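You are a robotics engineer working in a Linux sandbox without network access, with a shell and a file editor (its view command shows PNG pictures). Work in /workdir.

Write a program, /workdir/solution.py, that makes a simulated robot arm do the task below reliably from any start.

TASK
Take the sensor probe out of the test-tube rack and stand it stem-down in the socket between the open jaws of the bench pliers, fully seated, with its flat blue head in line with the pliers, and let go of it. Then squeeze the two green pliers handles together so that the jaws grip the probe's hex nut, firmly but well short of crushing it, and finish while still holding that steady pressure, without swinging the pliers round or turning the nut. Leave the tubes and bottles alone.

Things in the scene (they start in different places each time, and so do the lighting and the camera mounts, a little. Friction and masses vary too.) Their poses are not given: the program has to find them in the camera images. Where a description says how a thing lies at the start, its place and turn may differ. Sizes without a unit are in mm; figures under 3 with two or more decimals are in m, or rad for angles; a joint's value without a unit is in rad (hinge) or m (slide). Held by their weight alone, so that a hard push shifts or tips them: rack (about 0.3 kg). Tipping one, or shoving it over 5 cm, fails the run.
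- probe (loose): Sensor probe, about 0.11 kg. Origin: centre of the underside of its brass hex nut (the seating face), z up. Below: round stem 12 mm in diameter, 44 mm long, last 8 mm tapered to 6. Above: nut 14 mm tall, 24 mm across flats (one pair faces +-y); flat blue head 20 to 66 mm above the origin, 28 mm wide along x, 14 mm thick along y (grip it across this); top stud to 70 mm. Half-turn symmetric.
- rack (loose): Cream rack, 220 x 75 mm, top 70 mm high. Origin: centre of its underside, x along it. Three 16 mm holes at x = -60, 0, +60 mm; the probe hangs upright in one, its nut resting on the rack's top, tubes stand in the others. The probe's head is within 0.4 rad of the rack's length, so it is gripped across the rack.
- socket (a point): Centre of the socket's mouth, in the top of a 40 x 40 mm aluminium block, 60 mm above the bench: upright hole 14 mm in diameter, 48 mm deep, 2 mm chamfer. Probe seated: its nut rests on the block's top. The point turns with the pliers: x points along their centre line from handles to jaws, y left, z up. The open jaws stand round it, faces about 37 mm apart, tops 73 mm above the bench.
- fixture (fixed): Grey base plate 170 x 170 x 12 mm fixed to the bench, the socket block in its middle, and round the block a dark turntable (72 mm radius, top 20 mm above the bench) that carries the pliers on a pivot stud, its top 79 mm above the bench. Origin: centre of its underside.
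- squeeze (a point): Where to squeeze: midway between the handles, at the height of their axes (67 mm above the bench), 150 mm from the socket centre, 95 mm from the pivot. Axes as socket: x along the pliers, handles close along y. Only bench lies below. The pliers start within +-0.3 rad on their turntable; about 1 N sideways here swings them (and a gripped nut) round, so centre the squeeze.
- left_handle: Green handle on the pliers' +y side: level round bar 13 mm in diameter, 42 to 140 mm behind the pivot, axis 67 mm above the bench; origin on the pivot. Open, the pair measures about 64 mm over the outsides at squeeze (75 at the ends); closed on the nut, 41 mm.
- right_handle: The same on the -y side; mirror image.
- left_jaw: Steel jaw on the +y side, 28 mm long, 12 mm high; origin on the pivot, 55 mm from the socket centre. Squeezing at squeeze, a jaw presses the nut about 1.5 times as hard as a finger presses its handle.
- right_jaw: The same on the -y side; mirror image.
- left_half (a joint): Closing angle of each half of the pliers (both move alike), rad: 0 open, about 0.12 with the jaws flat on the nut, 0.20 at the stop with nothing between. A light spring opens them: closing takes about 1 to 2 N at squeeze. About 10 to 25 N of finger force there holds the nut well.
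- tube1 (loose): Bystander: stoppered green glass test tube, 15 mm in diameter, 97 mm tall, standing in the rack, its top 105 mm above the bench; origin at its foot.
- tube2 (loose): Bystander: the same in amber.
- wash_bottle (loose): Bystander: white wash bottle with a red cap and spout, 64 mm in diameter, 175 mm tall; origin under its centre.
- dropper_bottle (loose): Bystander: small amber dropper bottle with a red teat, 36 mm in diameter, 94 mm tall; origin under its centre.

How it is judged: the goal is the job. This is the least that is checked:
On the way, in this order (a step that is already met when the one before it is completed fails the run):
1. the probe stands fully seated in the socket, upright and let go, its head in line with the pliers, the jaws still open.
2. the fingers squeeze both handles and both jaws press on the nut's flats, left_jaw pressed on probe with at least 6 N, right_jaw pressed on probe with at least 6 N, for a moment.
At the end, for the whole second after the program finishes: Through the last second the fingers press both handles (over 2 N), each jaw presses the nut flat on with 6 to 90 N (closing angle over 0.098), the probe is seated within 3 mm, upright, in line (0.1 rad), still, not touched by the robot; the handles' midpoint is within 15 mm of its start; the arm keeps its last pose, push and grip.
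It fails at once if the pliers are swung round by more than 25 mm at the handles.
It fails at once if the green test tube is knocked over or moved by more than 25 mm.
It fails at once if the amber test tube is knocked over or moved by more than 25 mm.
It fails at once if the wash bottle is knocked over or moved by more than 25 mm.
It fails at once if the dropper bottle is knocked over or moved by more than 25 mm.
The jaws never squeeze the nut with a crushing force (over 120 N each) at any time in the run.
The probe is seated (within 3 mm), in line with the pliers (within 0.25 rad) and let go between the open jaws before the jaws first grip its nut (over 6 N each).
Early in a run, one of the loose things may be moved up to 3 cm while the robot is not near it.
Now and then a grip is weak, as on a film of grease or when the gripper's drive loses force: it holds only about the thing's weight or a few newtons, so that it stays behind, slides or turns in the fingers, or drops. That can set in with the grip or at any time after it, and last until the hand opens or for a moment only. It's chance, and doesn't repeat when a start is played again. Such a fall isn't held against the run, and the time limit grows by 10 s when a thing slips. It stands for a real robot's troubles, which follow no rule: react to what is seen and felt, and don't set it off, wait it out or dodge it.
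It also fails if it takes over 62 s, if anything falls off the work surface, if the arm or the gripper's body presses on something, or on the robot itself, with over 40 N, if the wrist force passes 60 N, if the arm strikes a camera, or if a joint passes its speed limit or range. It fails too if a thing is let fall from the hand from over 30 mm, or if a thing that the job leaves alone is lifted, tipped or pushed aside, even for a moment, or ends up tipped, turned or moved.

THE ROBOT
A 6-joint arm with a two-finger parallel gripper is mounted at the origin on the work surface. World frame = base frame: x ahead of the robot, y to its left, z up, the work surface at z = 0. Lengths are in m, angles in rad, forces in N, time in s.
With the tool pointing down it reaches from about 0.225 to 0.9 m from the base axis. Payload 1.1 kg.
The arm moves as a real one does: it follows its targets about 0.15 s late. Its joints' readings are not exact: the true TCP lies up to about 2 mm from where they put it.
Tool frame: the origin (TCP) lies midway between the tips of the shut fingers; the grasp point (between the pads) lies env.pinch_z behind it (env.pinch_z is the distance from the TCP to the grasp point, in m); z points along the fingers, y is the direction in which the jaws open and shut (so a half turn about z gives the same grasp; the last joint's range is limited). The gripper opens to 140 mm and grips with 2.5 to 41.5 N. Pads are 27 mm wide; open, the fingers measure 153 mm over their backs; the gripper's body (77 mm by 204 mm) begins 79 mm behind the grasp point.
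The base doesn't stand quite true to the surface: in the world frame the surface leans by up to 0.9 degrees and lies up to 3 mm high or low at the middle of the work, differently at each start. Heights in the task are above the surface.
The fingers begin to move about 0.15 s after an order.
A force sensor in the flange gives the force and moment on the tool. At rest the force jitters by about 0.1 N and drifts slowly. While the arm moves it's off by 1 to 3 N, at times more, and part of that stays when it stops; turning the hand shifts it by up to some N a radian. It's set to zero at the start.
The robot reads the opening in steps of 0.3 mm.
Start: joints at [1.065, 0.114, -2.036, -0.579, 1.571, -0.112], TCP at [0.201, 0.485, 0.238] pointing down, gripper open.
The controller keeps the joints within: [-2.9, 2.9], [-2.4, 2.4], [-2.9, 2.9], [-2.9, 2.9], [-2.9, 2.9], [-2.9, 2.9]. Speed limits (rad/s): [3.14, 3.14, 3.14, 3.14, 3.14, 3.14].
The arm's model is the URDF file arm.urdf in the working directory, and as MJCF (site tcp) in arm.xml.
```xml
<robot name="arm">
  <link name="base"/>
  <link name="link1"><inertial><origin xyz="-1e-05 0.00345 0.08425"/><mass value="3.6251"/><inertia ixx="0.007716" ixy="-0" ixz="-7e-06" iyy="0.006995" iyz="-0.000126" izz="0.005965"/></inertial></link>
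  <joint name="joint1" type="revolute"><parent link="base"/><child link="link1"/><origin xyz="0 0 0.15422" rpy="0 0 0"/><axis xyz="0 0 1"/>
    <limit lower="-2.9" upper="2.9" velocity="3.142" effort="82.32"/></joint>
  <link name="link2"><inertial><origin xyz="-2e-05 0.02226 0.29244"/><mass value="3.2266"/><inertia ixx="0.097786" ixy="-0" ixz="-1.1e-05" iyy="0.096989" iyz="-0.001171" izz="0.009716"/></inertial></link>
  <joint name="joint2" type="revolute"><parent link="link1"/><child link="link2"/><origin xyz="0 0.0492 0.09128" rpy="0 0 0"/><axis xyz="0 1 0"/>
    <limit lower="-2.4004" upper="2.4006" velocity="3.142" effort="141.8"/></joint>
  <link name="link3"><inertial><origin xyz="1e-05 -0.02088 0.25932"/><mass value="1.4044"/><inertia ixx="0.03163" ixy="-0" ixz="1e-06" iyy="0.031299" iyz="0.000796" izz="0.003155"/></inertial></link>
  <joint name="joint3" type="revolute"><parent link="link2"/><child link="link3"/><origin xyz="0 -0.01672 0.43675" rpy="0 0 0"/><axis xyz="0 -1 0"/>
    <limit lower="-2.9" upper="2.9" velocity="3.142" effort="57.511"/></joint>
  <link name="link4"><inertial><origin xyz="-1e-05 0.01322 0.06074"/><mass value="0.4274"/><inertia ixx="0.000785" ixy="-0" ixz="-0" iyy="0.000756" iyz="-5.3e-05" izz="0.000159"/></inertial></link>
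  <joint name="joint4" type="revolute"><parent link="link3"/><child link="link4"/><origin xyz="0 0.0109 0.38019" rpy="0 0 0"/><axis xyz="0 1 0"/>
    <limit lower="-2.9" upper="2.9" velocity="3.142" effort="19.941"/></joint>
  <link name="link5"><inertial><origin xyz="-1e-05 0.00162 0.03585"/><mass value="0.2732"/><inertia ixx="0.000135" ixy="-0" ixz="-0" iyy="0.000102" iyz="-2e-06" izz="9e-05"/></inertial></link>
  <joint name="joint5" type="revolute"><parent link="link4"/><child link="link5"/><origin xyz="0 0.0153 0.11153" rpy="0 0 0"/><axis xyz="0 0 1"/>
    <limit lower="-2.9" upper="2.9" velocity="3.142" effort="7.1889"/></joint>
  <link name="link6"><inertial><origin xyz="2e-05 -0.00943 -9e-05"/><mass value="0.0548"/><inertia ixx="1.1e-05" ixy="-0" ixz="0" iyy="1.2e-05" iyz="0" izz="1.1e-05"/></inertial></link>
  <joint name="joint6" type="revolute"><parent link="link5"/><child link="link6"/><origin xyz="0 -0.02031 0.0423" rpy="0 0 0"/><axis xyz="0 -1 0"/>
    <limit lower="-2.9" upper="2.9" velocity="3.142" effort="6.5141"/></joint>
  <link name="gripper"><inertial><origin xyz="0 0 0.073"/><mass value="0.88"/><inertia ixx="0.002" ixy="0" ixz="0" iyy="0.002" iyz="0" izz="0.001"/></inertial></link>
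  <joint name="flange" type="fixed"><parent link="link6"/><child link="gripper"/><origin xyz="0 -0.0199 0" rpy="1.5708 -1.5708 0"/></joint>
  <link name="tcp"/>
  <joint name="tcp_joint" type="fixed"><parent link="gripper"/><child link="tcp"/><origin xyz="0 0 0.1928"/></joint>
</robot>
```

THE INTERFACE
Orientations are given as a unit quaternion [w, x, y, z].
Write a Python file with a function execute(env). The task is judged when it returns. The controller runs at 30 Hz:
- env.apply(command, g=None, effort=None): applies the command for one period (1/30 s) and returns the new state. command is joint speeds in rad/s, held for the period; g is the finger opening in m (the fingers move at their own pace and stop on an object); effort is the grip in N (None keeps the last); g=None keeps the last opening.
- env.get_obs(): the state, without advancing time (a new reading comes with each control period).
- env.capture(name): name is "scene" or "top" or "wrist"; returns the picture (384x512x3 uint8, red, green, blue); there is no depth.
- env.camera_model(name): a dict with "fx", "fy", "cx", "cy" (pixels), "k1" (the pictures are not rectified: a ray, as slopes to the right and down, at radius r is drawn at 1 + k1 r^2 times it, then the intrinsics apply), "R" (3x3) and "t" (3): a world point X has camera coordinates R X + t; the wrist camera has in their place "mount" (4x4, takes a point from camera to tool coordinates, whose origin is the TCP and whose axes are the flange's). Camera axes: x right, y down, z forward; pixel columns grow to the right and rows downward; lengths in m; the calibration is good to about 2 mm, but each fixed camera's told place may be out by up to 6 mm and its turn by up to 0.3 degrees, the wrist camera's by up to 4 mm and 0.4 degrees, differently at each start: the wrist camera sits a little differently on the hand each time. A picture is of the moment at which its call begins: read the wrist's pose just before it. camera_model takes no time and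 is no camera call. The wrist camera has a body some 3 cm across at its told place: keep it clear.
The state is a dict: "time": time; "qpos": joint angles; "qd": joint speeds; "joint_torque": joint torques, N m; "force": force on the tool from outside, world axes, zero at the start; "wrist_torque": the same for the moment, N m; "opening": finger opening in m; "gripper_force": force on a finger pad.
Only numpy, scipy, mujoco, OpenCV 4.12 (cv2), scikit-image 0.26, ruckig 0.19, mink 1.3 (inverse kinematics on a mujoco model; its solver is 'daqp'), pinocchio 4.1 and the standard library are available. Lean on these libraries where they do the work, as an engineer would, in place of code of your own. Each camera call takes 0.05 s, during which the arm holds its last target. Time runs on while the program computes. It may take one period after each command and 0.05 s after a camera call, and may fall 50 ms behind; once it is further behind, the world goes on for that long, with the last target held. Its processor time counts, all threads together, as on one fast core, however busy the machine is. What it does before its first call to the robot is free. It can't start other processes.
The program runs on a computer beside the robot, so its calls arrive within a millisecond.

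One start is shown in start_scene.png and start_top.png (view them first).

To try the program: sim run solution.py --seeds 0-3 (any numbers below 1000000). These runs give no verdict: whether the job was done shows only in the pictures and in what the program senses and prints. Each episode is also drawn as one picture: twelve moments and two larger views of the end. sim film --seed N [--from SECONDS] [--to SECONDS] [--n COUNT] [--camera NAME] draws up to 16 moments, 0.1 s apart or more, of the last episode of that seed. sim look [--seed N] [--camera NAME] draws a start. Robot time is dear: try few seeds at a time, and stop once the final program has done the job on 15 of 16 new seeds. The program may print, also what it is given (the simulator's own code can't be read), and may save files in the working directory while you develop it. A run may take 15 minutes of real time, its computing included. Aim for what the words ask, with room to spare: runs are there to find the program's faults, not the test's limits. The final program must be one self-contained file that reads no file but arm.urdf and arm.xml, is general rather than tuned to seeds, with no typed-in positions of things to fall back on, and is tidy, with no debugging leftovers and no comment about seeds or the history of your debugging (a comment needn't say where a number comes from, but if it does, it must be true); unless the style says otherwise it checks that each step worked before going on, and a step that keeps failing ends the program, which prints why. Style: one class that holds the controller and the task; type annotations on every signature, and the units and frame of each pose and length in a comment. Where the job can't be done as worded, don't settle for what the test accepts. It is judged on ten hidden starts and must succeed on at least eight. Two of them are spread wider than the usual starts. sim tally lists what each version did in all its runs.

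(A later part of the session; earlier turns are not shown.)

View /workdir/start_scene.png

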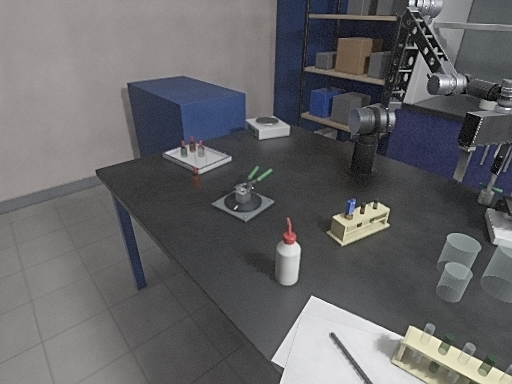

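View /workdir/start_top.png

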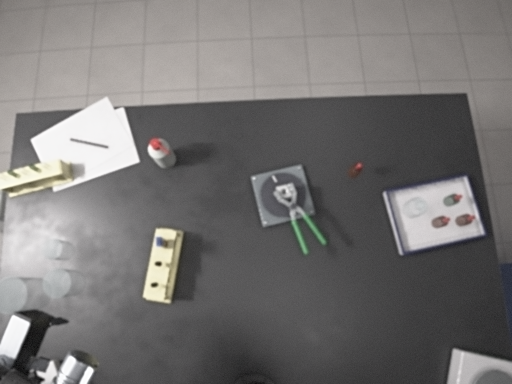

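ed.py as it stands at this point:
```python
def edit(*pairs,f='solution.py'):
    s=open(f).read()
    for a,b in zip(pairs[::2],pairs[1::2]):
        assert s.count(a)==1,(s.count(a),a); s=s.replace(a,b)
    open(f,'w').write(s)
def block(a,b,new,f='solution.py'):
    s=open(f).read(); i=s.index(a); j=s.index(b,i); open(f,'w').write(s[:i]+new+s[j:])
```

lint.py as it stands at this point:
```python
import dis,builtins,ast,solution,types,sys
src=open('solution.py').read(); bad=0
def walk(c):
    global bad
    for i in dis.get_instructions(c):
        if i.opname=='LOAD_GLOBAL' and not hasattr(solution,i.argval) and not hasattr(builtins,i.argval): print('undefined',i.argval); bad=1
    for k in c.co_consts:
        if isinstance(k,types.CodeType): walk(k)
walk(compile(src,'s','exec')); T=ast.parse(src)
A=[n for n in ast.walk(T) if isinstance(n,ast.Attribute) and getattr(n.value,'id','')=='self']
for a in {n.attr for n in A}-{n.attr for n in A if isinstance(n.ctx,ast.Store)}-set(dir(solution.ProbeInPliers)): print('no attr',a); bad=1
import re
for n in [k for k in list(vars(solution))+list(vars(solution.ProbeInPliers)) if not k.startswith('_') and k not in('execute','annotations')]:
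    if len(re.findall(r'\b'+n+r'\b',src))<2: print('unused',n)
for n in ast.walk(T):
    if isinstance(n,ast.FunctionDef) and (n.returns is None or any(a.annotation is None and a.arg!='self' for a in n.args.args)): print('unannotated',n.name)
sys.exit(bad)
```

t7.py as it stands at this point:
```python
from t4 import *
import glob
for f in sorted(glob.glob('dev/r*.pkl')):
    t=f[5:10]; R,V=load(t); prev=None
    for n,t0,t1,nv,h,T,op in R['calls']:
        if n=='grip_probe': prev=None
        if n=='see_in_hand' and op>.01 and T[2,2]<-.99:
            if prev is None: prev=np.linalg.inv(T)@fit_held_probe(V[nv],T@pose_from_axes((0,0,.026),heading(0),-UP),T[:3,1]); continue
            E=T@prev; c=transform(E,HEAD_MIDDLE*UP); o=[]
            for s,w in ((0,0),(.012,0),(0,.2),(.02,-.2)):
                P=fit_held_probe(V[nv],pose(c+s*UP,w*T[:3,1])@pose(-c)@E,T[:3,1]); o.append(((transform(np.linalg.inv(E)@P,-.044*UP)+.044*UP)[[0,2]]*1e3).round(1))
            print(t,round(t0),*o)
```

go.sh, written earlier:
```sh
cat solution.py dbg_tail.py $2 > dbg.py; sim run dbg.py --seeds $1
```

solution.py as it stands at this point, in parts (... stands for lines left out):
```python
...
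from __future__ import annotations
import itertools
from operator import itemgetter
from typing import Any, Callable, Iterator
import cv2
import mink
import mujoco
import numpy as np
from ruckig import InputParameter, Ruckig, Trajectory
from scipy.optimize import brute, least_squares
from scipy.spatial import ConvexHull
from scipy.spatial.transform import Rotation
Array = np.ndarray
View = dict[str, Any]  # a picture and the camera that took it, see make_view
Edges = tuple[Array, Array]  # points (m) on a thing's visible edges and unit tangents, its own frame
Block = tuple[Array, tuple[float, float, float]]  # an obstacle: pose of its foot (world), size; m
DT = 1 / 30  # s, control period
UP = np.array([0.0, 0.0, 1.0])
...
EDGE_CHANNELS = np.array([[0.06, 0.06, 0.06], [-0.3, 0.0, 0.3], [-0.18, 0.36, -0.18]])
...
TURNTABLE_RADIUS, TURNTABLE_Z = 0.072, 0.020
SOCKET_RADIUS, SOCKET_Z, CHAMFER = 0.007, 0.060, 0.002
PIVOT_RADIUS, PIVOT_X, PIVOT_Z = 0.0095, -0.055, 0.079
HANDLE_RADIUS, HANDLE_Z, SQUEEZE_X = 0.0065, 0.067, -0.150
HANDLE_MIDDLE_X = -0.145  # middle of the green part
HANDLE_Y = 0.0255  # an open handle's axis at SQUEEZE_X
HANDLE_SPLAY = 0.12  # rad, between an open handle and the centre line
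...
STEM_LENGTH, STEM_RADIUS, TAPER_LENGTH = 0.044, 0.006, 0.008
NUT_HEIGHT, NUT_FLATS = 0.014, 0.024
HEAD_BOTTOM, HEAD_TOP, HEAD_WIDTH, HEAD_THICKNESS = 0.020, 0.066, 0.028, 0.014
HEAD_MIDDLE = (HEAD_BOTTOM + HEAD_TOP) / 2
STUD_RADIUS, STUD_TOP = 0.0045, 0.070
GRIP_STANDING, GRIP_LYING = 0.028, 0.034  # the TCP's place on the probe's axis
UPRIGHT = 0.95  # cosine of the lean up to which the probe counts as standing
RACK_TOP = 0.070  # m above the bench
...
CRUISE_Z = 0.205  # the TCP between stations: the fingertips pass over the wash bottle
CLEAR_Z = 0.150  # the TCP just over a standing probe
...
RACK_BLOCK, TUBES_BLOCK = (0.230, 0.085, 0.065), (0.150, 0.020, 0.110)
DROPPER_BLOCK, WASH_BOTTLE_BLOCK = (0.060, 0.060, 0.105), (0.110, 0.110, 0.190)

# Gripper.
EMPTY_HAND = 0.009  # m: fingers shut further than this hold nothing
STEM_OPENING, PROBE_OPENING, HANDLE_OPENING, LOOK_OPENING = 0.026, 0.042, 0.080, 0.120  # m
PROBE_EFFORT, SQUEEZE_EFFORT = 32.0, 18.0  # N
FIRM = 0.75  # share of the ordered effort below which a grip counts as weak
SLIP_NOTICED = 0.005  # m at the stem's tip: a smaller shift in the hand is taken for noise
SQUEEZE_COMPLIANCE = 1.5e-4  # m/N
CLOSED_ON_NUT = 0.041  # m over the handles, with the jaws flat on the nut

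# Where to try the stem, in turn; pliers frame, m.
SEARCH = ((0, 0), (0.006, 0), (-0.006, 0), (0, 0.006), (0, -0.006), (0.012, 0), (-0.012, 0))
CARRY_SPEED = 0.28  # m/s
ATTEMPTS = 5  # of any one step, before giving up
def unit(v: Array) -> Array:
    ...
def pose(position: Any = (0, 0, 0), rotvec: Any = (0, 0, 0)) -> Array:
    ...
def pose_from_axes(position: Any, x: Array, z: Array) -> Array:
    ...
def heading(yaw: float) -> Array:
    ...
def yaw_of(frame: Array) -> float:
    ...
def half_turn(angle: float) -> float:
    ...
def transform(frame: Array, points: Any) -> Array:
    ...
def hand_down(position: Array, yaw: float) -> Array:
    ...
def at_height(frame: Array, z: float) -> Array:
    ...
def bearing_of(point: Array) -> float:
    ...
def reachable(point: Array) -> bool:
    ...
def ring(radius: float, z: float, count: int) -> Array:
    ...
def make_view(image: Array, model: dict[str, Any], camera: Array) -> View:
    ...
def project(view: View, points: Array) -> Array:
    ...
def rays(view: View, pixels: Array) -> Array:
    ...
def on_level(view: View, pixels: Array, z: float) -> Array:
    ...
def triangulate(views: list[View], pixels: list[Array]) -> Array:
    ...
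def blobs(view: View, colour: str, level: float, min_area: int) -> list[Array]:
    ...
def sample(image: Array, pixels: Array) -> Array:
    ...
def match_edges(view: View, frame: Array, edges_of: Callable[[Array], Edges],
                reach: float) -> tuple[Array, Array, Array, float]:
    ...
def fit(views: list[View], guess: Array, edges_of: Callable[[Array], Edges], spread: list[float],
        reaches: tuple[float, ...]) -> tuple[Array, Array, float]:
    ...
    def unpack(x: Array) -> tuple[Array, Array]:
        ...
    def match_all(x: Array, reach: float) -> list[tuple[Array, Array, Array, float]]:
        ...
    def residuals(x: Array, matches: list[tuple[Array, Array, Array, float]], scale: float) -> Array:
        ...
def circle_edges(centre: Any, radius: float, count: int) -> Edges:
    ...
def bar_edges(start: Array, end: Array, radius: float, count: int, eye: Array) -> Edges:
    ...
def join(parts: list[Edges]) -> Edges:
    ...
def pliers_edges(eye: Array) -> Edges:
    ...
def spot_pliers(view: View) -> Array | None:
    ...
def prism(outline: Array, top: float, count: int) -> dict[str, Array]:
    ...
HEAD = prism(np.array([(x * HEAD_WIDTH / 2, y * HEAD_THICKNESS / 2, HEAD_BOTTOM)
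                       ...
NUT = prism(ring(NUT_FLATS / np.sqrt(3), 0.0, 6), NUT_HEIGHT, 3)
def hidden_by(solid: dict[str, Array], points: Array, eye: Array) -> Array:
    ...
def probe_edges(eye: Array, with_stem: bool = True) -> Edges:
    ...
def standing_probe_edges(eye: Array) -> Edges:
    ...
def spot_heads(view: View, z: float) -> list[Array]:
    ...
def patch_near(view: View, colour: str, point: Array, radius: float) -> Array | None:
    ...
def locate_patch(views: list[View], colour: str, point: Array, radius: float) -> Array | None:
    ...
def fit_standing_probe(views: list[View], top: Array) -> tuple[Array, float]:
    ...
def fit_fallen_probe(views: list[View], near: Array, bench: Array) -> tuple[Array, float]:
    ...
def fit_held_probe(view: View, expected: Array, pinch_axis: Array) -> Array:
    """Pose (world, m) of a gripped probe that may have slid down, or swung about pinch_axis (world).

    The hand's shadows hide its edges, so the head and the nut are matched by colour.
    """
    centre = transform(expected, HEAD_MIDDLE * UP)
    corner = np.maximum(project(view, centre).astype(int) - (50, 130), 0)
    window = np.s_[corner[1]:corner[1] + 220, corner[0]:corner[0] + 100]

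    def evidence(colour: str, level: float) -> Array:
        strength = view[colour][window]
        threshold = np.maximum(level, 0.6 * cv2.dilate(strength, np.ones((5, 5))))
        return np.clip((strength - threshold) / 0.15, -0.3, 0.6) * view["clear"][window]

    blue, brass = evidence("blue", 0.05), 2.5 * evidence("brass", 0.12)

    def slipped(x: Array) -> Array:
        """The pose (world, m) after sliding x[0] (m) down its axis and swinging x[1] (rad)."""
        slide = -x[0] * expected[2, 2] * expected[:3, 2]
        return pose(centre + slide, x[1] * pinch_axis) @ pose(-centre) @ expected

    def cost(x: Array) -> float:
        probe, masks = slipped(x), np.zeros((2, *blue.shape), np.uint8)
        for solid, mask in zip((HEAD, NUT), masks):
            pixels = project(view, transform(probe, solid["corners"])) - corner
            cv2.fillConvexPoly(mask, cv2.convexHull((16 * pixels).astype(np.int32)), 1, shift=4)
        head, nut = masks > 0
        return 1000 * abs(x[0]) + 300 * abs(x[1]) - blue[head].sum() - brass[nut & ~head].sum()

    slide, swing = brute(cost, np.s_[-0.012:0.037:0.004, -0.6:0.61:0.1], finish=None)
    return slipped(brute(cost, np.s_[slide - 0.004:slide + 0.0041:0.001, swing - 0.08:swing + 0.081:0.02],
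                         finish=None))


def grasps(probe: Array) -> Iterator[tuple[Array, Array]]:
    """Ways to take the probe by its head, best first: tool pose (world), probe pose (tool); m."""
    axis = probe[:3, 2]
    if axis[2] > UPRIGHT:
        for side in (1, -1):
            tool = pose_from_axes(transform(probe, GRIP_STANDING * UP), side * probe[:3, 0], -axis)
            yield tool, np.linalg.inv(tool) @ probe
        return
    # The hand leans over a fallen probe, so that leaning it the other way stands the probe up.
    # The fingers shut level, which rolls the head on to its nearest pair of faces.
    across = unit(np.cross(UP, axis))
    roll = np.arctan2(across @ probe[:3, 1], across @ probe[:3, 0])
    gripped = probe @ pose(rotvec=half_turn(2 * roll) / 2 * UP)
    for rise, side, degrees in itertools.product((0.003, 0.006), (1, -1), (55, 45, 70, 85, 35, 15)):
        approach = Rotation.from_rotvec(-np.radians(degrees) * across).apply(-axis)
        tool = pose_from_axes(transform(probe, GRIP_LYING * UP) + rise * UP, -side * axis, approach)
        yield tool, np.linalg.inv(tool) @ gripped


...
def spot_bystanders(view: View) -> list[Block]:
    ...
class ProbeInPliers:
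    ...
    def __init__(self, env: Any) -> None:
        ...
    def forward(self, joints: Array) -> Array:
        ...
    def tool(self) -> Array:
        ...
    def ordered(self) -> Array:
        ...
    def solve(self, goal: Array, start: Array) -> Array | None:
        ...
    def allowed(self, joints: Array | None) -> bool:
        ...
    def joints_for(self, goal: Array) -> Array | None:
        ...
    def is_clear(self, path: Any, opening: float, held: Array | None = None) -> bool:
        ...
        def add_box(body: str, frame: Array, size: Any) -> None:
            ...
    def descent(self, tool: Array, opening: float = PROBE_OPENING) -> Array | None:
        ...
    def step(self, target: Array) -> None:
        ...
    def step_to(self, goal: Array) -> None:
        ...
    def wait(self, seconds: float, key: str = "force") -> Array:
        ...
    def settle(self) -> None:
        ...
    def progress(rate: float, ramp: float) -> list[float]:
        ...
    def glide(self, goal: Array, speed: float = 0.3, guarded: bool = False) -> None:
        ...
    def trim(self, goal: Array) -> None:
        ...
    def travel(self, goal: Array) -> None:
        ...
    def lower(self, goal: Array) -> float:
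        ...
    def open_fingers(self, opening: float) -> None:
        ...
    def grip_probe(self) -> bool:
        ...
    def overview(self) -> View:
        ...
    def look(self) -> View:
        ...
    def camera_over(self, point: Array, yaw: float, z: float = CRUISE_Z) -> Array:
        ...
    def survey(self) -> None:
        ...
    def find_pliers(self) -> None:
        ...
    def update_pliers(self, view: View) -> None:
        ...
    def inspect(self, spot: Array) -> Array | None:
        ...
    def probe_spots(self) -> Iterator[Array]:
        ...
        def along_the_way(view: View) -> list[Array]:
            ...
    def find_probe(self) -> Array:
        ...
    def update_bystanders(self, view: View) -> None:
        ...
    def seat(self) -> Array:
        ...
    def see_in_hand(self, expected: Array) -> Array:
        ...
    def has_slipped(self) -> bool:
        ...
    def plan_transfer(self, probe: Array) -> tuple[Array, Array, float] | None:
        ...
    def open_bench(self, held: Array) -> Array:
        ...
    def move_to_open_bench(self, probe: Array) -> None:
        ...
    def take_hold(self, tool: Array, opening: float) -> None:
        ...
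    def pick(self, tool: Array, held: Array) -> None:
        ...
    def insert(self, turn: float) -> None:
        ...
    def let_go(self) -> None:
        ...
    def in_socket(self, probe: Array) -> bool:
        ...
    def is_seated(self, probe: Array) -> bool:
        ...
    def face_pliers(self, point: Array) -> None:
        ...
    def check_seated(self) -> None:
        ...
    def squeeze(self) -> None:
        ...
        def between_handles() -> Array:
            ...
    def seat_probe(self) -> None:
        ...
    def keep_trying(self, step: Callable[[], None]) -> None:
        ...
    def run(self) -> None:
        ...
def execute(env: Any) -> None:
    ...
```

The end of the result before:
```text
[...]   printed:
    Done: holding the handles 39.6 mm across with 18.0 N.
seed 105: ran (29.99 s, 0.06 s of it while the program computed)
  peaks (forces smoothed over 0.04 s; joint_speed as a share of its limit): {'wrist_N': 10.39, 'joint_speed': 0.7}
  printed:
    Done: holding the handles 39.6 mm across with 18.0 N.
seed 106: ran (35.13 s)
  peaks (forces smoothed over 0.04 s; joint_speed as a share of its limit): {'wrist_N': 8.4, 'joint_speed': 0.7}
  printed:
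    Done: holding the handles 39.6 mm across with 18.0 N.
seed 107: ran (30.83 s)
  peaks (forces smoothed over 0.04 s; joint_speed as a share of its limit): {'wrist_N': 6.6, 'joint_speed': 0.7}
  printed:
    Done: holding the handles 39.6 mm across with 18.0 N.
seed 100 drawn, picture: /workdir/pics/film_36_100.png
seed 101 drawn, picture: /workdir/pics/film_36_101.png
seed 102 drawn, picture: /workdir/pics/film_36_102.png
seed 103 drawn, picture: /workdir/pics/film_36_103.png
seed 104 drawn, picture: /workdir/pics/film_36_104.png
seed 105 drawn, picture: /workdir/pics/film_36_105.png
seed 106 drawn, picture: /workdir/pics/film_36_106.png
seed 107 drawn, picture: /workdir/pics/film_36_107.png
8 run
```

```bash
cd /workdir; cat > ends.py <<'E'
import sys,glob,cv2,numpy as np
o=[cv2.resize(cv2.imread(glob.glob(f'pics/film_*_{s}.png')[0])[675:],(800,300),interpolation=cv2.INTER_AREA) for s in range(int(sys.argv[1]),int(sys.argv[1])+8)]
cv2.imwrite('m.png',np.vstack([np.hstack(o[i:i+2]) for i in range(0,8,2)]))
E
python ends.py 100; bash go.sh 8 drop.py | grep -v -e see_in -e 'slipped ->' -e update_pl| cut -c1-170
```

View /workdir/m.png

View /workdir/pics/film_36_106.png

```text
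seed 8: stopped at 62.00 s: out of time (62.0 s, 0.8 s of it while the program computed)
  peaks (forces smoothed over 0.04 s; joint_speed as a share of its limit): {'wrist_N': 6.95, 'joint_speed': 0.7}
  printed:
    TAG 29401
           spot_heads [array([0.39 , 0.184, 0.136])]
      0.0-  6.7 find_pliers ->  [592.0 -86.6 -2.3 yaw 0.387 z [0.008 0.001 1.   ]][1.4 0.7 0.3 yaw -0.000 z [-0.001 -0.002  1.   ]] 0.8878 | open 120.0 gf 0.0
           fit_standing_probe [387.5 186.8 68.9 yaw 2.376 z [-0.  0.  1.]] 0.8690
      9.7-  9.7 plan_transfer -> [387.5 186.8 96.9 yaw -0.765 z [ 0. -0. -1.]] [-0.0 0.0 28.0 yaw 3.142 z [-0. -0. -1.]] 3.1416  | open 120.0 gf 0.0
     12.1- 13.0 grip_probe -> True  | open 13.8 gf 32.0
    DROPPED 15.7667 0.3225855509412668
    16.8 s, seat_probe: the probe slipped out of the fingers
           spot_heads [array([ 0.593, -0.037,  0.03 ])]
           fit_fallen_probe [552.1 -8.3 28.6 yaw 0.345 z [ 0.785 -0.619 -0.027]] 0.7955
     21.6- 21.6 plan_transfer ->   | open 120.0 gf 0.0
     21.6- 21.6 plan_transfer -> [542.1 348.7 20.4 yaw 3.142 z [-0.367  0.    -0.93 ]] [30.8 0.0 14.4 yaw 0.000 z [-0.94  -0.    -0.342]] 0  | open 120.0 gf 0.0
     25.2- 25.8 grip_probe -> True  | open 11.2 gf 32.0
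     30.8- 32.0 lower -> 0.0020  | open 11.2 gf 32.0
    33.1 s, seat_probe: the probe's head was hemmed in, so the probe was moved first
           fit_fallen_probe [509.4 345.8 11.9 yaw 0.131 z [ 0.997  0.074 -0.008]] 0.6605
     38.5- 38.5 plan_transfer -> [543.3 348.3 14.7 yaw -3.067 z [-0.349 -0.026 -0.937]] [30.9 -0.0 14.4 yaw -0.000 z [-0.94   0.    -0.342]] 0  | open 120.0 gf 0.0
     42.4- 43.2 grip_probe -> True  | open 13.8 gf 32.0
     49.1- 52.0 lower -> 0.0022  | open 13.8 gf 32.0
           fit_standing_probe [593.8 -85.3 60.7 yaw 0.385 z [ 0. -0.  1.]] 0.8948
     52.9- 56.7 check_seated ->   | open 80.1 gf 0.0
seed 8 drawn, picture: /workdir/pics/film_37_8.png
1 run
```

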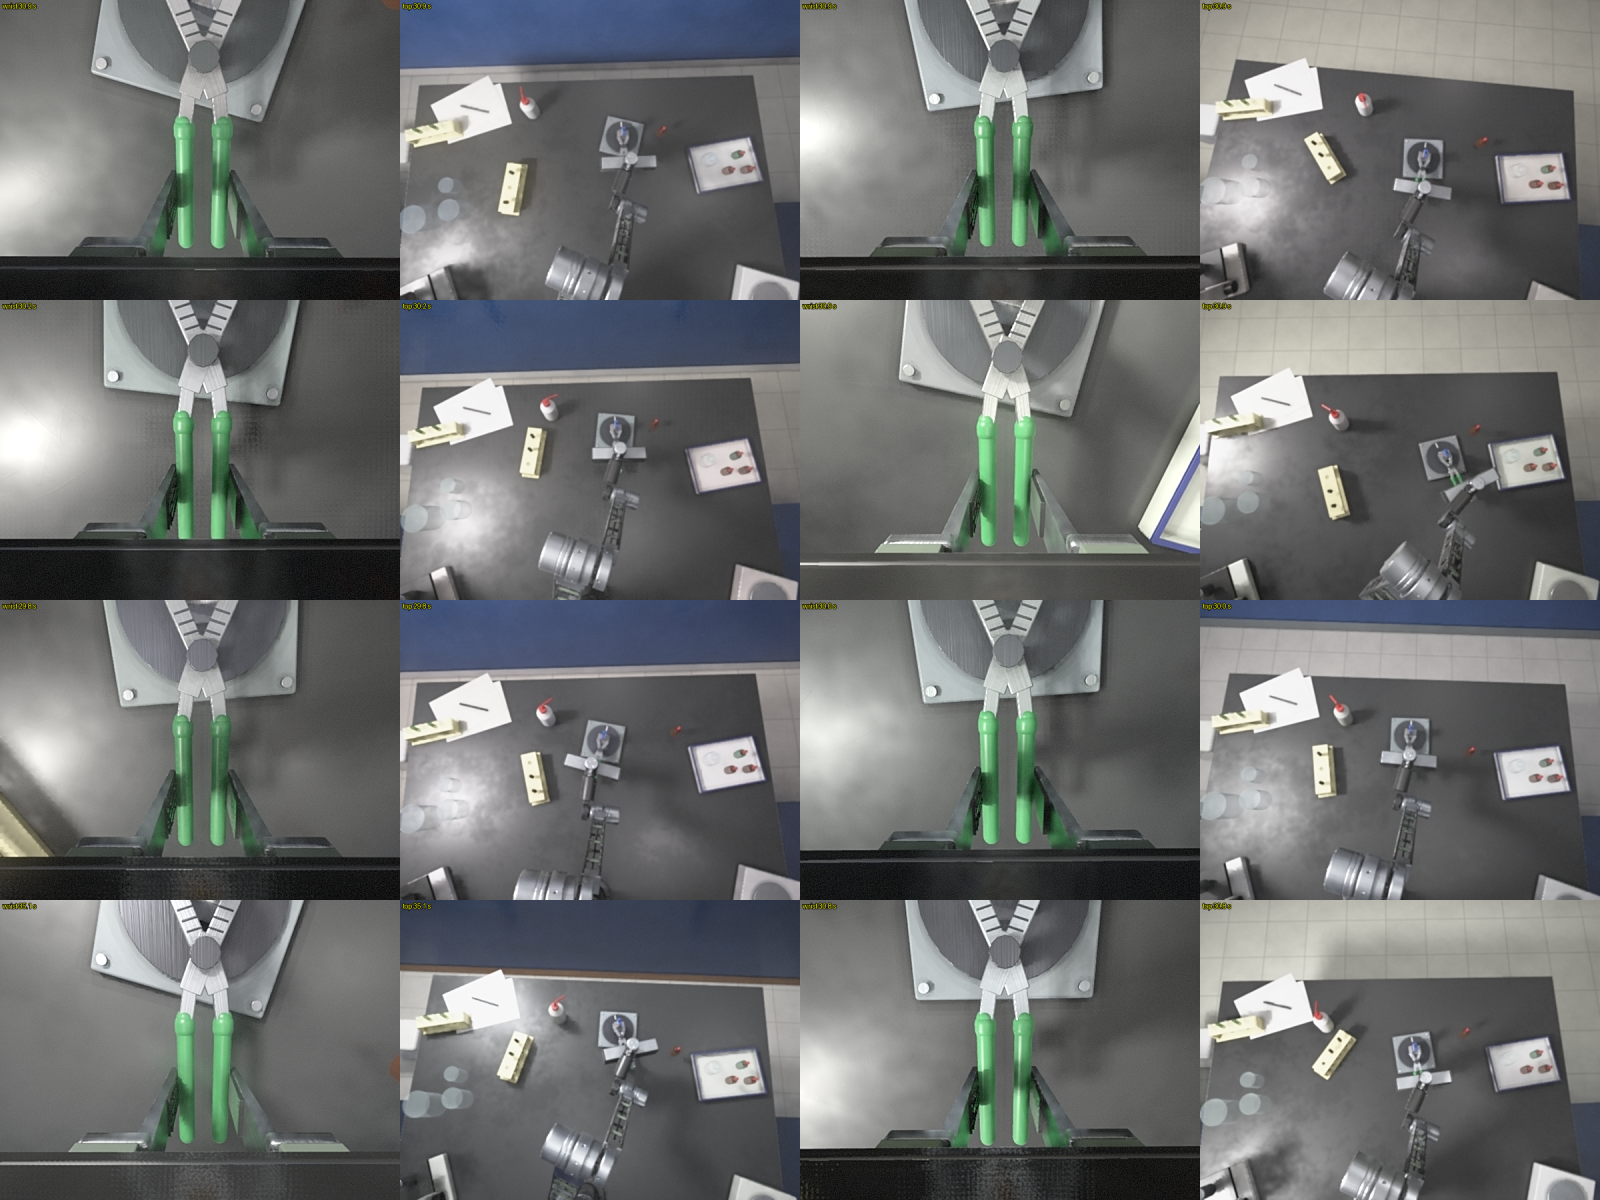

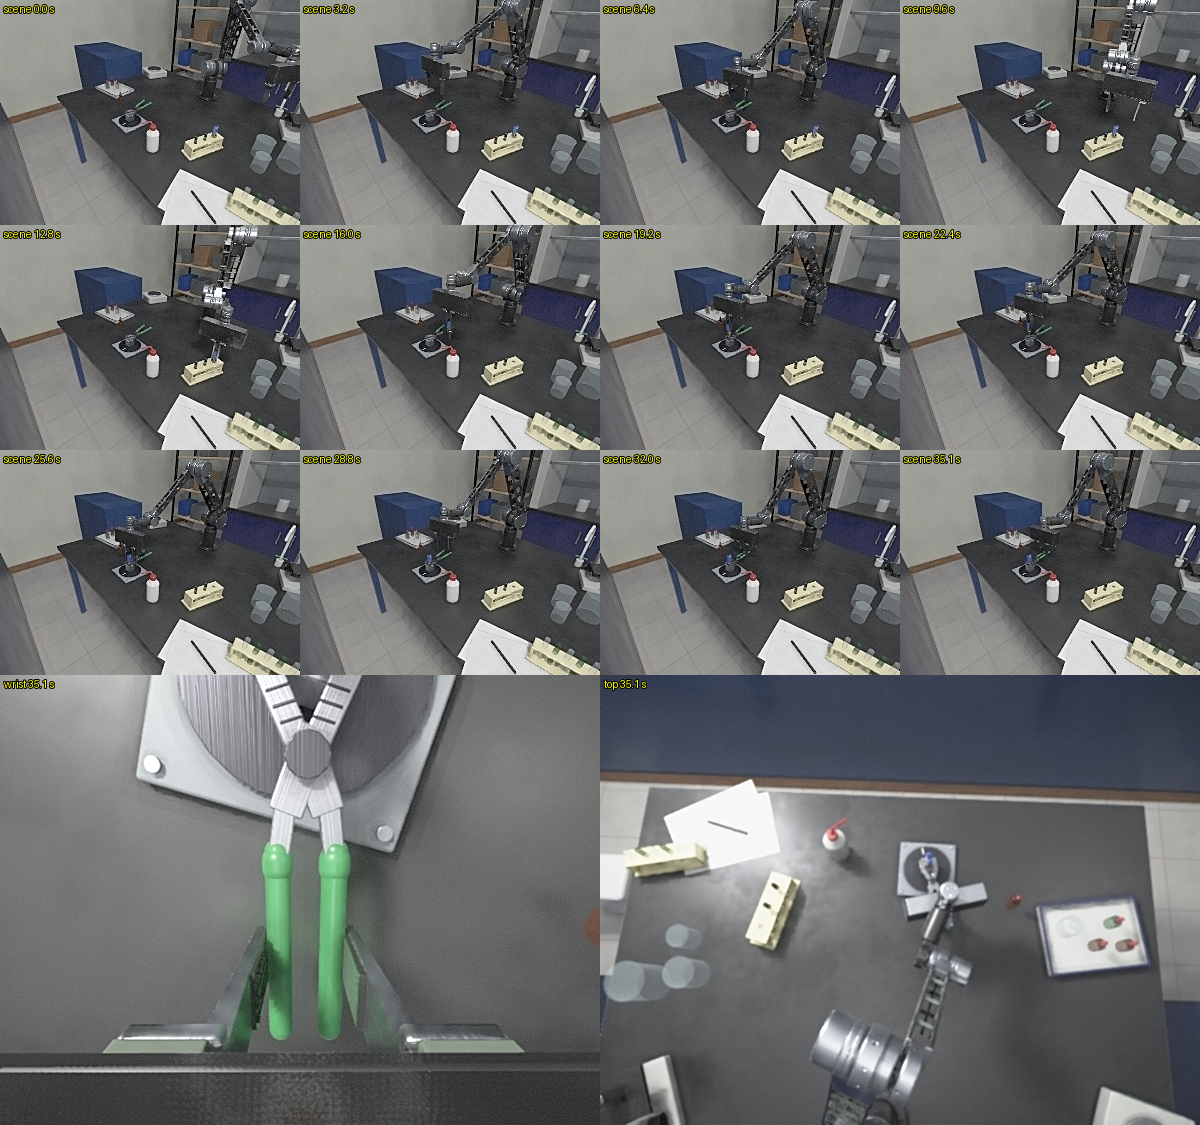

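```bash
cd /workdir; sim film --seed 106 --from 12.5 --to 20 --n 12 --camera wrist | tee f.txt; cp $(grep -o '/workdir.*png' f.txt) m0.png; bash go.sh 106 | cut -c1-170
```

View /workdir/m0.png

```text
picture: /workdir/pics/part_0_106.png
seed 106: ran (36.3 s)
  peaks (forces smoothed over 0.04 s; joint_speed as a share of its limit): {'wrist_N': 9.47, 'joint_speed': 0.7}
  printed:
    TAG 92239
           spot_heads [array([0.497, 0.35 , 0.136])]
      0.0-  6.6 find_pliers ->  [700.0 -112.1 -0.8 yaw 0.255 z [ 0.002 -0.004  1.   ]][-0.8 1.8 0.4 yaw 0.001 z [ 0.005 -0.001  1.   ]] 0.8903 | open 120.0 gf 0.0
           fit_standing_probe [493.9 351.3 70.7 yaw 0.135 z [ 0.    -0.001  1.   ]] 0.9613
      9.8-  9.8 plan_transfer -> [493.9 351.3 98.7 yaw 0.135 z [-0.     0.001 -1.   ]] [0.0 0.0 28.0 yaw 0.000 z [-0.  0. -1.]] 0  | open 120.0 gf 0.0
     11.8- 12.6 grip_probe -> False  | open 14.1 gf 9.8
     13.0- 13.8 grip_probe -> True  | open 13.8 gf 32.0
     13.8- 14.1 see_in_hand -> [0.0 0.0 28.0 yaw 0.000 z [ 0.  0. -1.]]  | open 13.8 gf 32.0
     14.6- 14.9 see_in_hand -> [0.0 0.0 28.0 yaw 0.000 z [-0.  0. -1.]]  | open 13.8 gf 32.0
     14.6- 14.9 has_slipped -> False  | open 13.8 gf 32.0
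     17.8- 18.1 see_in_hand -> [-2.6 0.0 26.9 yaw 0.000 z [ 0.06  -0.    -0.998]]  | open 13.8 gf 32.0
     17.8- 18.1 has_slipped -> True  | open 13.8 gf 32.0
     19.2- 20.0 lower -> 0.0437  | open 13.8 gf 32.0
     20.4- 20.6 see_in_hand -> [-2.6 0.0 26.9 yaw -0.000 z [ 0.06   0.    -0.998]]  | open 13.8 gf 32.0
     20.4- 20.6 has_slipped -> False  | open 13.8 gf 32.0
     21.3- 22.0 lower -> 0.0438  | open 13.8 gf 32.0
     22.4- 22.7 see_in_hand -> [-2.6 0.0 26.9 yaw 0.000 z [ 0.06  -0.    -0.998]]  | open 13.8 gf 32.0
     22.4- 22.7 has_slipped -> False  | open 13.8 gf 32.0
     23.4- 26.2 lower -> 0.0004  | open 13.8 gf 32.0
     28.8- 28.8 update_pliers ->  [700.0 -112.1 -0.8 yaw 0.256 z [ 0.002 -0.004  1.   ]][0.0 0.0 0.0 yaw 0.000 z [0. 0. 1.]] 0.8788 | open 80.1 gf 0.0
           fit_standing_probe [700.5 -113.2 61.4 yaw 0.252 z [ 0. -0.  1.]] 0.8648
     27.1- 28.8 check_seated ->   | open 80.1 gf 0.0
     30.3- 30.3 update_pliers ->  [700.0 -112.1 -0.8 yaw 0.256 z [ 0.002 -0.004  1.   ]][0.0 0.0 0.0 yaw 0.000 z [0. 0. 1.]] 0.9333 | open 80.1 gf 0.0
     28.8- 35.0 squeeze ->   | open 39.6 gf 18.0
    Done: holding the handles 39.6 mm across with 18.0 N.
seed 106 drawn, picture: /workdir/pics/film_38_106.png
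1 run
```

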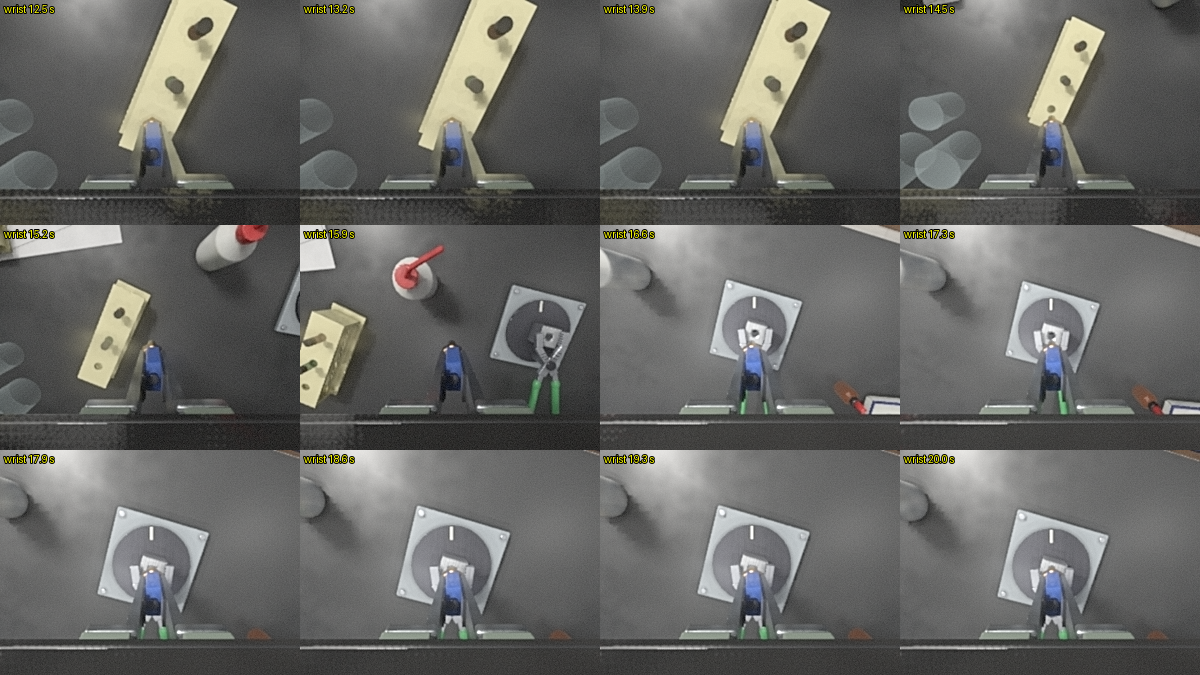

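```bash
cd /workdir; python - <<'E'
from ed import *
block('    return slipped(brute(','\n\ndef grasps','''    slides = np.s_[slide - 0.004:slide + 0.0041:0.001]
    slide, swing = brute(cost, (slides, np.s_[swing - 0.08:swing + 0.081:0.02]), finish=None)
    if abs(swing) < SWING_NOTICED:
        slide, swing = brute(cost, (slides, np.s_[0:1:1]), finish=None)
    return slipped(np.array([slide, swing]))
''')
edit("SLIP_NOTICED = 0.005","SWING_NOTICED = 0.11  # rad: a change of background can mimic a smaller swing in the hand\nSLIP_NOTICED = 0.006")
E
python lint.py; python t7.py
```

```text
05404 14 [-0.  1.] [-0.  1.] [-1.7  0. ] [ -2.8 -10.7]
07954 13 [-0.  0.] [-0.  0.] [-0.  0.] [-33.3   3.9]
07954 17 [-0. -1.] [-0.1 -2. ] [-6.6 -1.6] [-23.7  -8.9]
07954 29 [-0.  0.] [-0.  1.] [-4.6 -2.7] [-23.2  -7.1]
22987 14 [-0.  0.] [-0.  0.] [ 0. -0.] [ -1.6 -13.5]
29401 14 [0. 0.] [-0.  2.] [-1.7  0. ] [-35.4  10.8]
32300 13 [  0. -10.] [ -0. -10.] [-0.4 -6.7] [-38.5 -12.8]
32300 22 [ -0. -14.] [  0. -14.] [ 1.8 -8.6] [-38.4 -12.9]
32300 31 [-0.  2.] [0. 2.] [-0.2  1. ] [-32.9   5.8]
32300 34 [ 0. -4.] [-0.1 -4. ] [-4.6 -2.7] [-23.9  -9.9]
33650 13 [-0. -0.] [-0.  0.] [-0. -0.] [-21.6   0.6]
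33650 15 [0. 2.] [-0.  2.] [-1.9  1. ] [-21.6   0.6]
54329 14 [-0.  0.] [-0.  0.] [-1.7  0. ] [ -1.8 -14.4]
54329 17 [-0.  1.] [-0.1  4. ] [-3.5  0.1] [ -4.8 -11.6]
56409 13 [-0.  0.] [-0.  2.] [-1.5 -0.9] [-22.7  -5.2]
56409 15 [ -0. -28.] [ -0.1 -26. ] [ -6.3 -19.6] [-49.7  -7.7]
56409 17 [  0.  -23.9] [  0.8 -20. ] [ -4.5 -20.4] [-22.6 -11.3]
56409 19 [  0.  -23.9] [  0.8 -20. ] [ -4.5 -20.4] [-22.4 -10.4]
56492 14 [-0. -0.] [-0.  2.] [-1.7  0. ] [ -3.9 -16.4]
66485 14 [0. 0.] [0. 0.] [ 0. -0.] [  0.1 -13.3]
92239 15 [ 0. -0.] [-0. -0.] [0. 0.] [  0.7 -10.5]
92239 18 [-0.  1.] [-0.  4.] [-7.1  1.2] [-21.8  -0.4]
92239 20 [0. 0.] [0.7 7. ] [-5.2  0.2] [-20.6  -0.6]
92239 22 [-0.  4.] [0.7 7. ] [-3.7  1. ] [-19.9   3.3]
93216 13 [0. 0.] [-0.  0.] [-0.2  1. ] [-34.6  14.7]
```

```bash
cd /workdir; sim run solution.py --seeds 200-207 | grep -v -e drawn -e printed; python ends.py 200
```

View /workdir/m.png

```text
seed 200: ran (30.97 s)
  peaks (forces smoothed over 0.04 s; joint_speed as a share of its limit): {'wrist_N': 10.01, 'joint_speed': 0.7}
    Done: holding the handles 39.6 mm across with 18.0 N.
seed 201: ran (29.8 s)
  peaks (forces smoothed over 0.04 s; joint_speed as a share of its limit): {'wrist_N': 10.42, 'joint_speed': 0.7}
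    Done: holding the handles 39.6 mm across with 18.0 N.
seed 202: ran (31.37 s)
  peaks (forces smoothed over 0.04 s; joint_speed as a share of its limit): {'wrist_N': 11.43, 'joint_speed': 0.7}
    Done: holding the handles 39.6 mm across with 18.0 N.
seed 203: ran (30.73 s)
  peaks (forces smoothed over 0.04 s; joint_speed as a share of its limit): {'wrist_N': 10.2, 'joint_speed': 0.7}
    Done: holding the handles 39.6 mm across with 18.0 N.
seed 204: ran (29.2 s)
  peaks (forces smoothed over 0.04 s; joint_speed as a share of its limit): {'wrist_N': 10.08, 'joint_speed': 0.7}
    Done: holding the handles 39.6 mm across with 18.0 N.
seed 205: ran (31.17 s)
  peaks (forces smoothed over 0.04 s; joint_speed as a share of its limit): {'wrist_N': 9.74, 'joint_speed': 0.7}
    Done: holding the handles 39.6 mm across with 18.0 N.
seed 206: ran (30.23 s)
  peaks (forces smoothed over 0.04 s; joint_speed as a share of its limit): {'wrist_N': 8.89, 'joint_speed': 0.7}
    Done: holding the handles 39.6 mm across with 18.0 N.
seed 207: ran (30.87 s)
  peaks (forces smoothed over 0.04 s; joint_speed as a share of its limit): {'wrist_N': 9.29, 'joint_speed': 0.7}
    Done: holding the handles 39.6 mm across with 18.0 N.
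8 run
```

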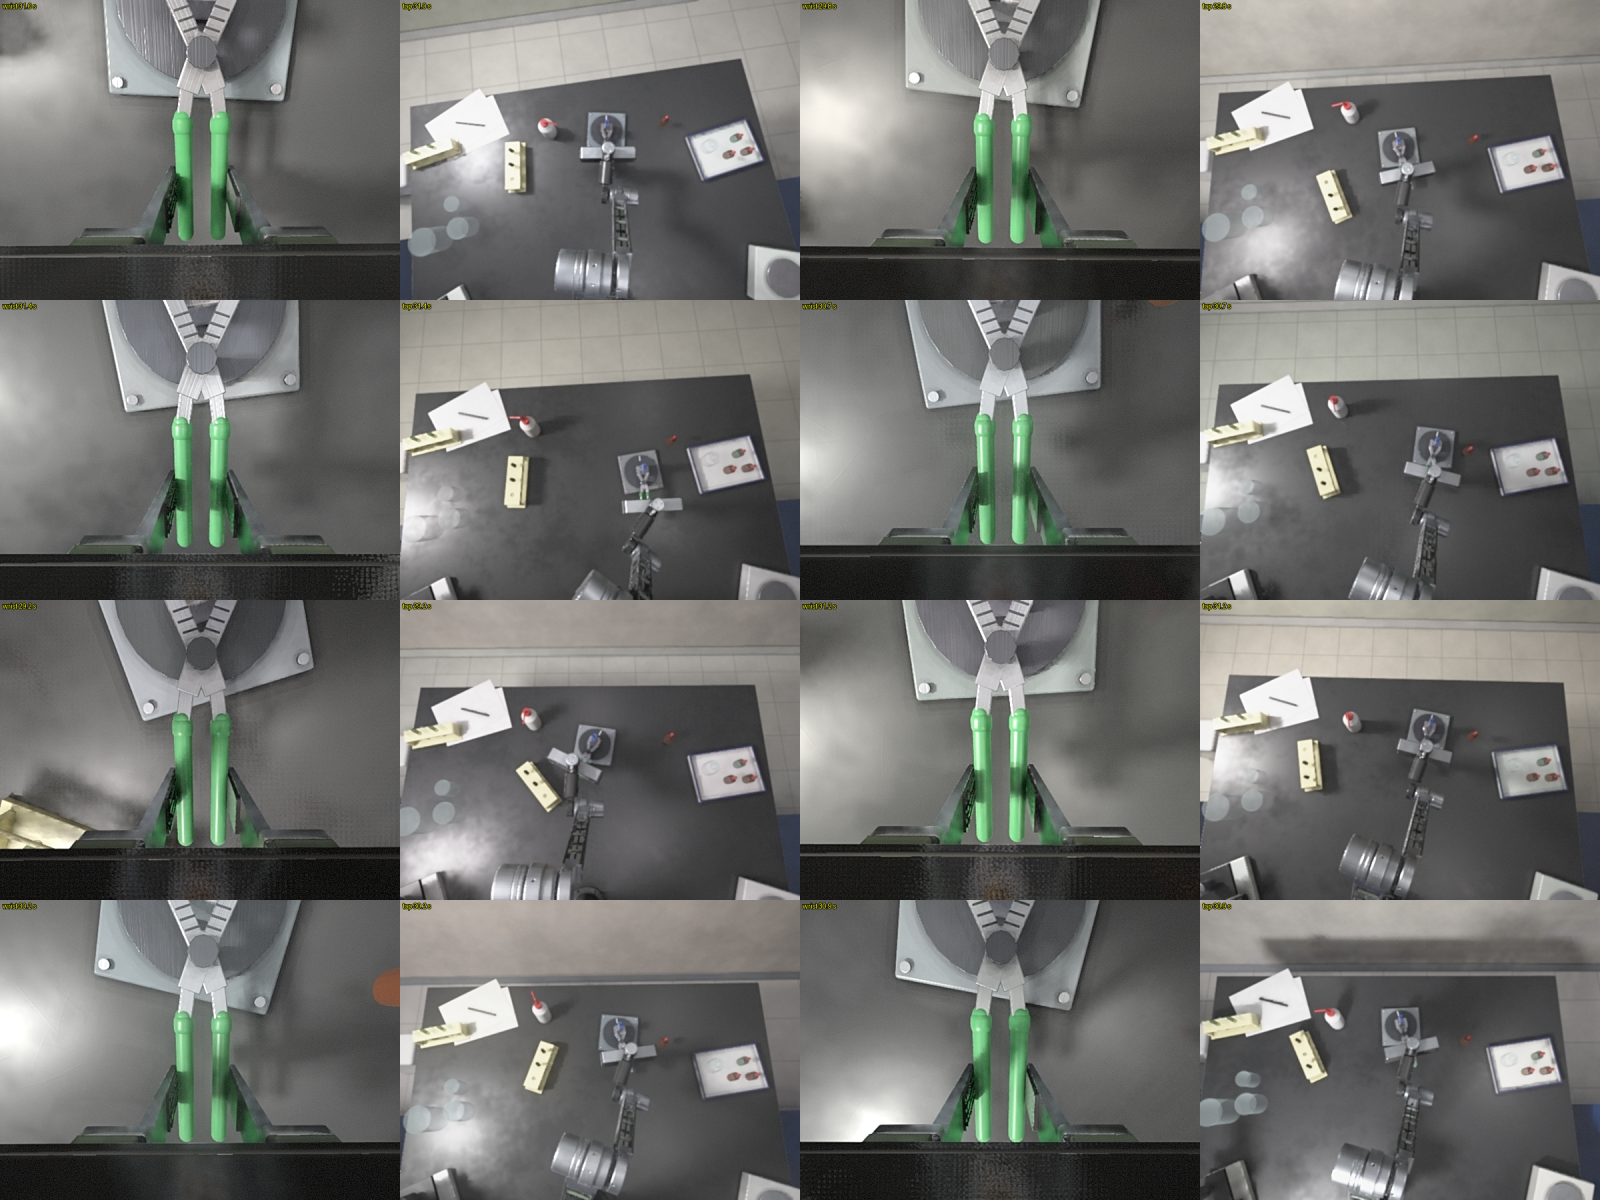

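```bash
cd /workdir; sim run solution.py --seeds 208-215 | grep -v -e drawn -e printed; python ends.py 208
```

View /workdir/m.png

```text
seed 208: ran (30.63 s)
  peaks (forces smoothed over 0.04 s; joint_speed as a share of its limit): {'wrist_N': 9.73, 'joint_speed': 0.7}
    Done: holding the handles 39.6 mm across with 18.0 N.
seed 209: ran (29.77 s)
  peaks (forces smoothed over 0.04 s; joint_speed as a share of its limit): {'wrist_N': 6.51, 'joint_speed': 0.7}
    Done: holding the handles 39.6 mm across with 18.0 N.
seed 210: ran (29.57 s)
  peaks (forces smoothed over 0.04 s; joint_speed as a share of its limit): {'wrist_N': 9.55, 'joint_speed': 0.7}
    Done: holding the handles 39.6 mm across with 18.0 N.
seed 211: ran (30.83 s)
  peaks (forces smoothed over 0.04 s; joint_speed as a share of its limit): {'wrist_N': 8.7, 'joint_speed': 0.7}
    Done: holding the handles 39.6 mm across with 18.0 N.
seed 212: ran (30.67 s)
  peaks (forces smoothed over 0.04 s; joint_speed as a share of its limit): {'wrist_N': 9.59, 'joint_speed': 0.7}
    Done: holding the handles 39.6 mm across with 18.0 N.
seed 213: ran (31.5 s)
  peaks (forces smoothed over 0.04 s; joint_speed as a share of its limit): {'wrist_N': 9.9, 'joint_speed': 0.7}
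    Done: holding the handles 39.6 mm across with 18.0 N.
seed 214: ran (30.45 s, 0.05 s of it while the program computed)
  peaks (forces smoothed over 0.04 s; joint_speed as a share of its limit): {'wrist_N': 9.94, 'joint_speed': 0.7}
    Done: holding the handles 39.6 mm across with 18.0 N.
seed 215: ran (30.3 s)
  peaks (forces smoothed over 0.04 s; joint_speed as a share of its limit): {'wrist_N': 11.66, 'joint_speed': 0.7}
    Done: holding the handles 39.6 mm across with 18.0 N.
8 run
```

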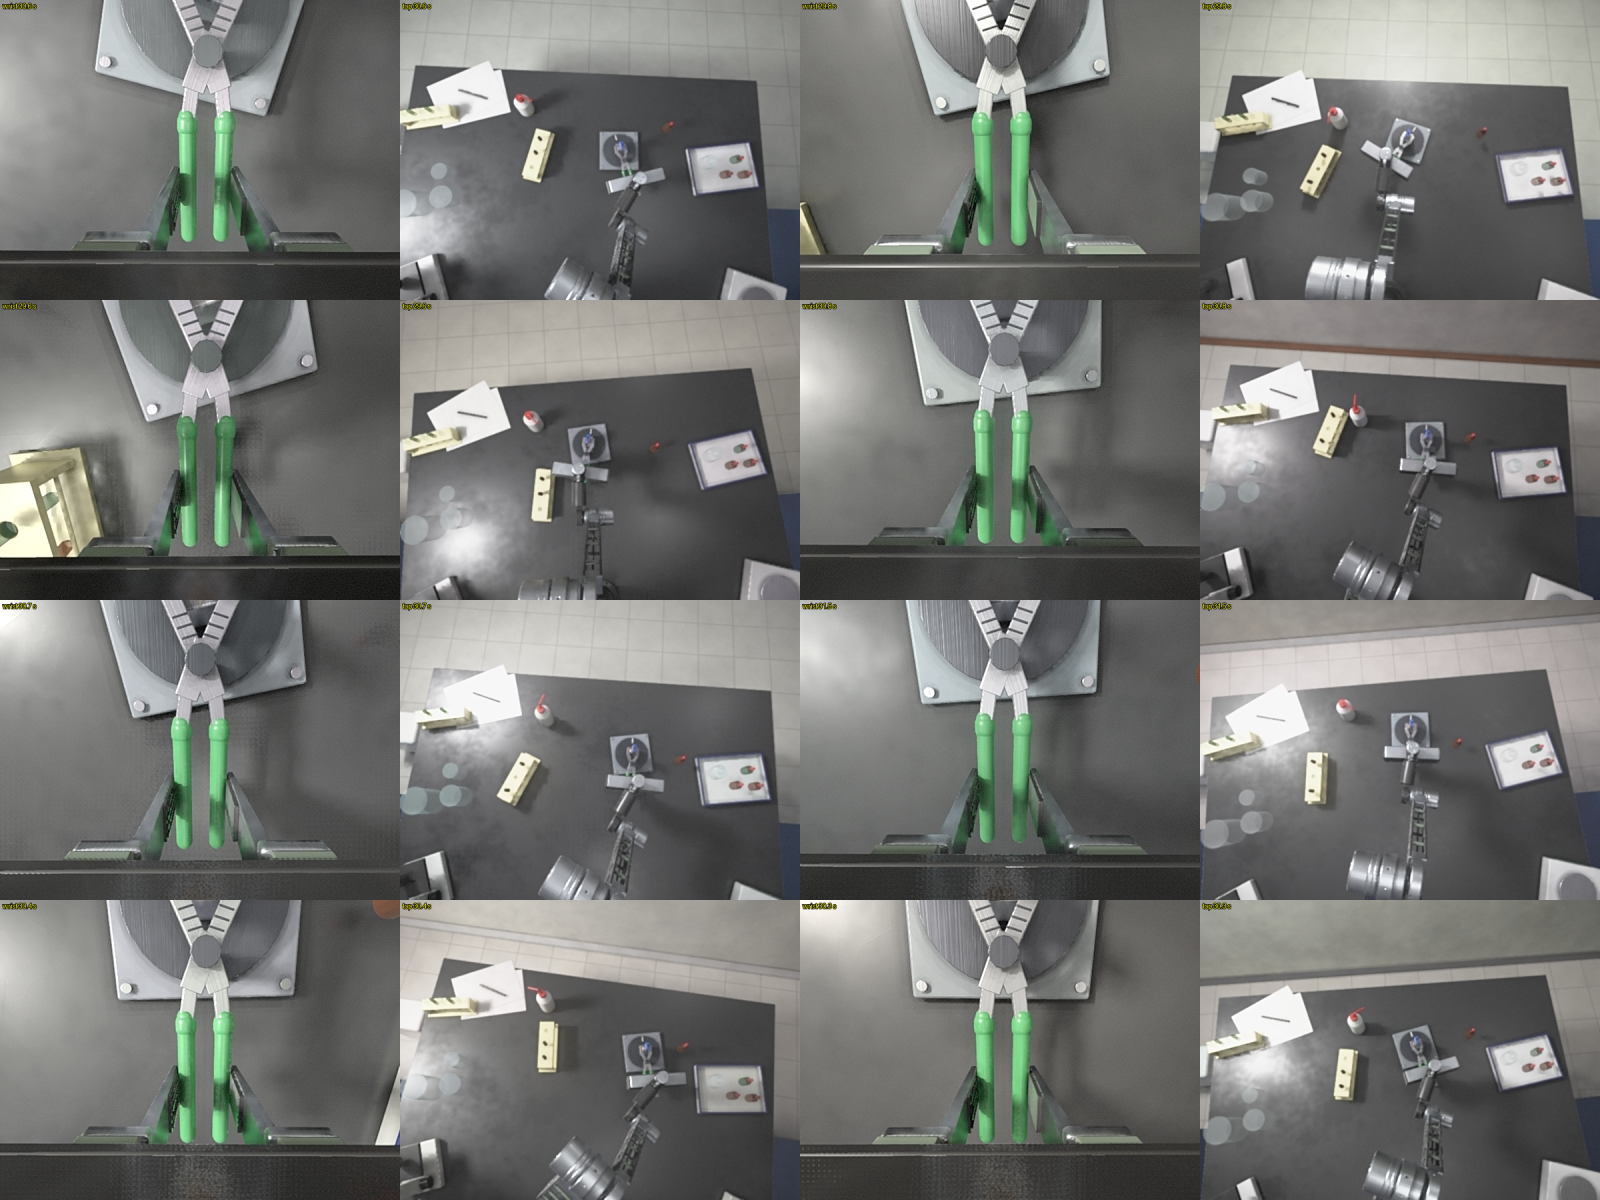

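```bash
cd /workdir; sim tally | cut -c1-200 | tail -40; python lint.py; grep -n -i -e seed -e debug -e pickle -e 'open(' solution.py; for f in *.py *.txt *.sh m*.png a[0-9]*.png b[0-9]*.png; do [ $f = solution.py ] || mv $f dev/; done; rm -rf __pycache__; ls
```

```text
versions 1-2: 3 runs
version 3, dbg.py: 2 runs, on seeds 0-1; peak wrist force 10 N, highest fall 0 mm, largest shift of a thing to be left alone 1 mm
version 4, dbg.py: 6 runs, on seeds 1-6; peak wrist force 11 N, highest fall 0 mm, largest shift of a thing to be left alone 1 mm
version 5, dbg.py: 3 runs, on seeds 1-3; peak wrist force 3 N, highest fall 99 mm, largest shift of a thing to be left alone 0 mm
version 6, dbg.py: 3 runs, on seeds 1-3; peak wrist force 17 N, highest fall 112 mm, largest shift of a thing to be left alone 0 mm
version 7, dbg.py: 3 runs, on seeds 4-6; peak wrist force 15 N, highest fall 5 mm, largest shift of a thing to be left alone 1 mm
version 8, dbg.py: 3 runs, on seeds 7-9; peak wrist force 3 N, highest fall 97 mm, largest shift of a thing to be left alone 4 mm
version 9, dbg.py: 3 runs, on seeds 7-9; peak wrist force 15 N, highest fall 97 mm, largest shift of a thing to be left alone 4 mm
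version 10, dbg.py: 2 runs, on seeds 28,45; peak wrist force 10 N, highest fall 0 mm, largest shift of a thing to be left alone 0 mm
version 11, solution.py: 8 runs, on seeds 100-107; peak wrist force 12 N, highest fall 0 mm, largest shift of a thing to be left alone 2 mm
version 12, dbg.py: 1 runs, on seeds 8; peak wrist force 7 N, highest fall 111 mm, largest shift of a thing to be left alone 0 mm
version 13, dbg.py: 1 runs, on seeds 106; peak wrist force 10 N, highest fall 0 mm, largest shift of a thing to be left alone 0 mm
version 14, solution.py as it stands: 16 runs, on seeds 200-215; peak wrist force 12 N, highest fall 0 mm, largest shift of a thing to be left alone 2 mm
arm.urdf
arm.xml
dev
pics
solution.py
start_scene.png
start_top.png
```

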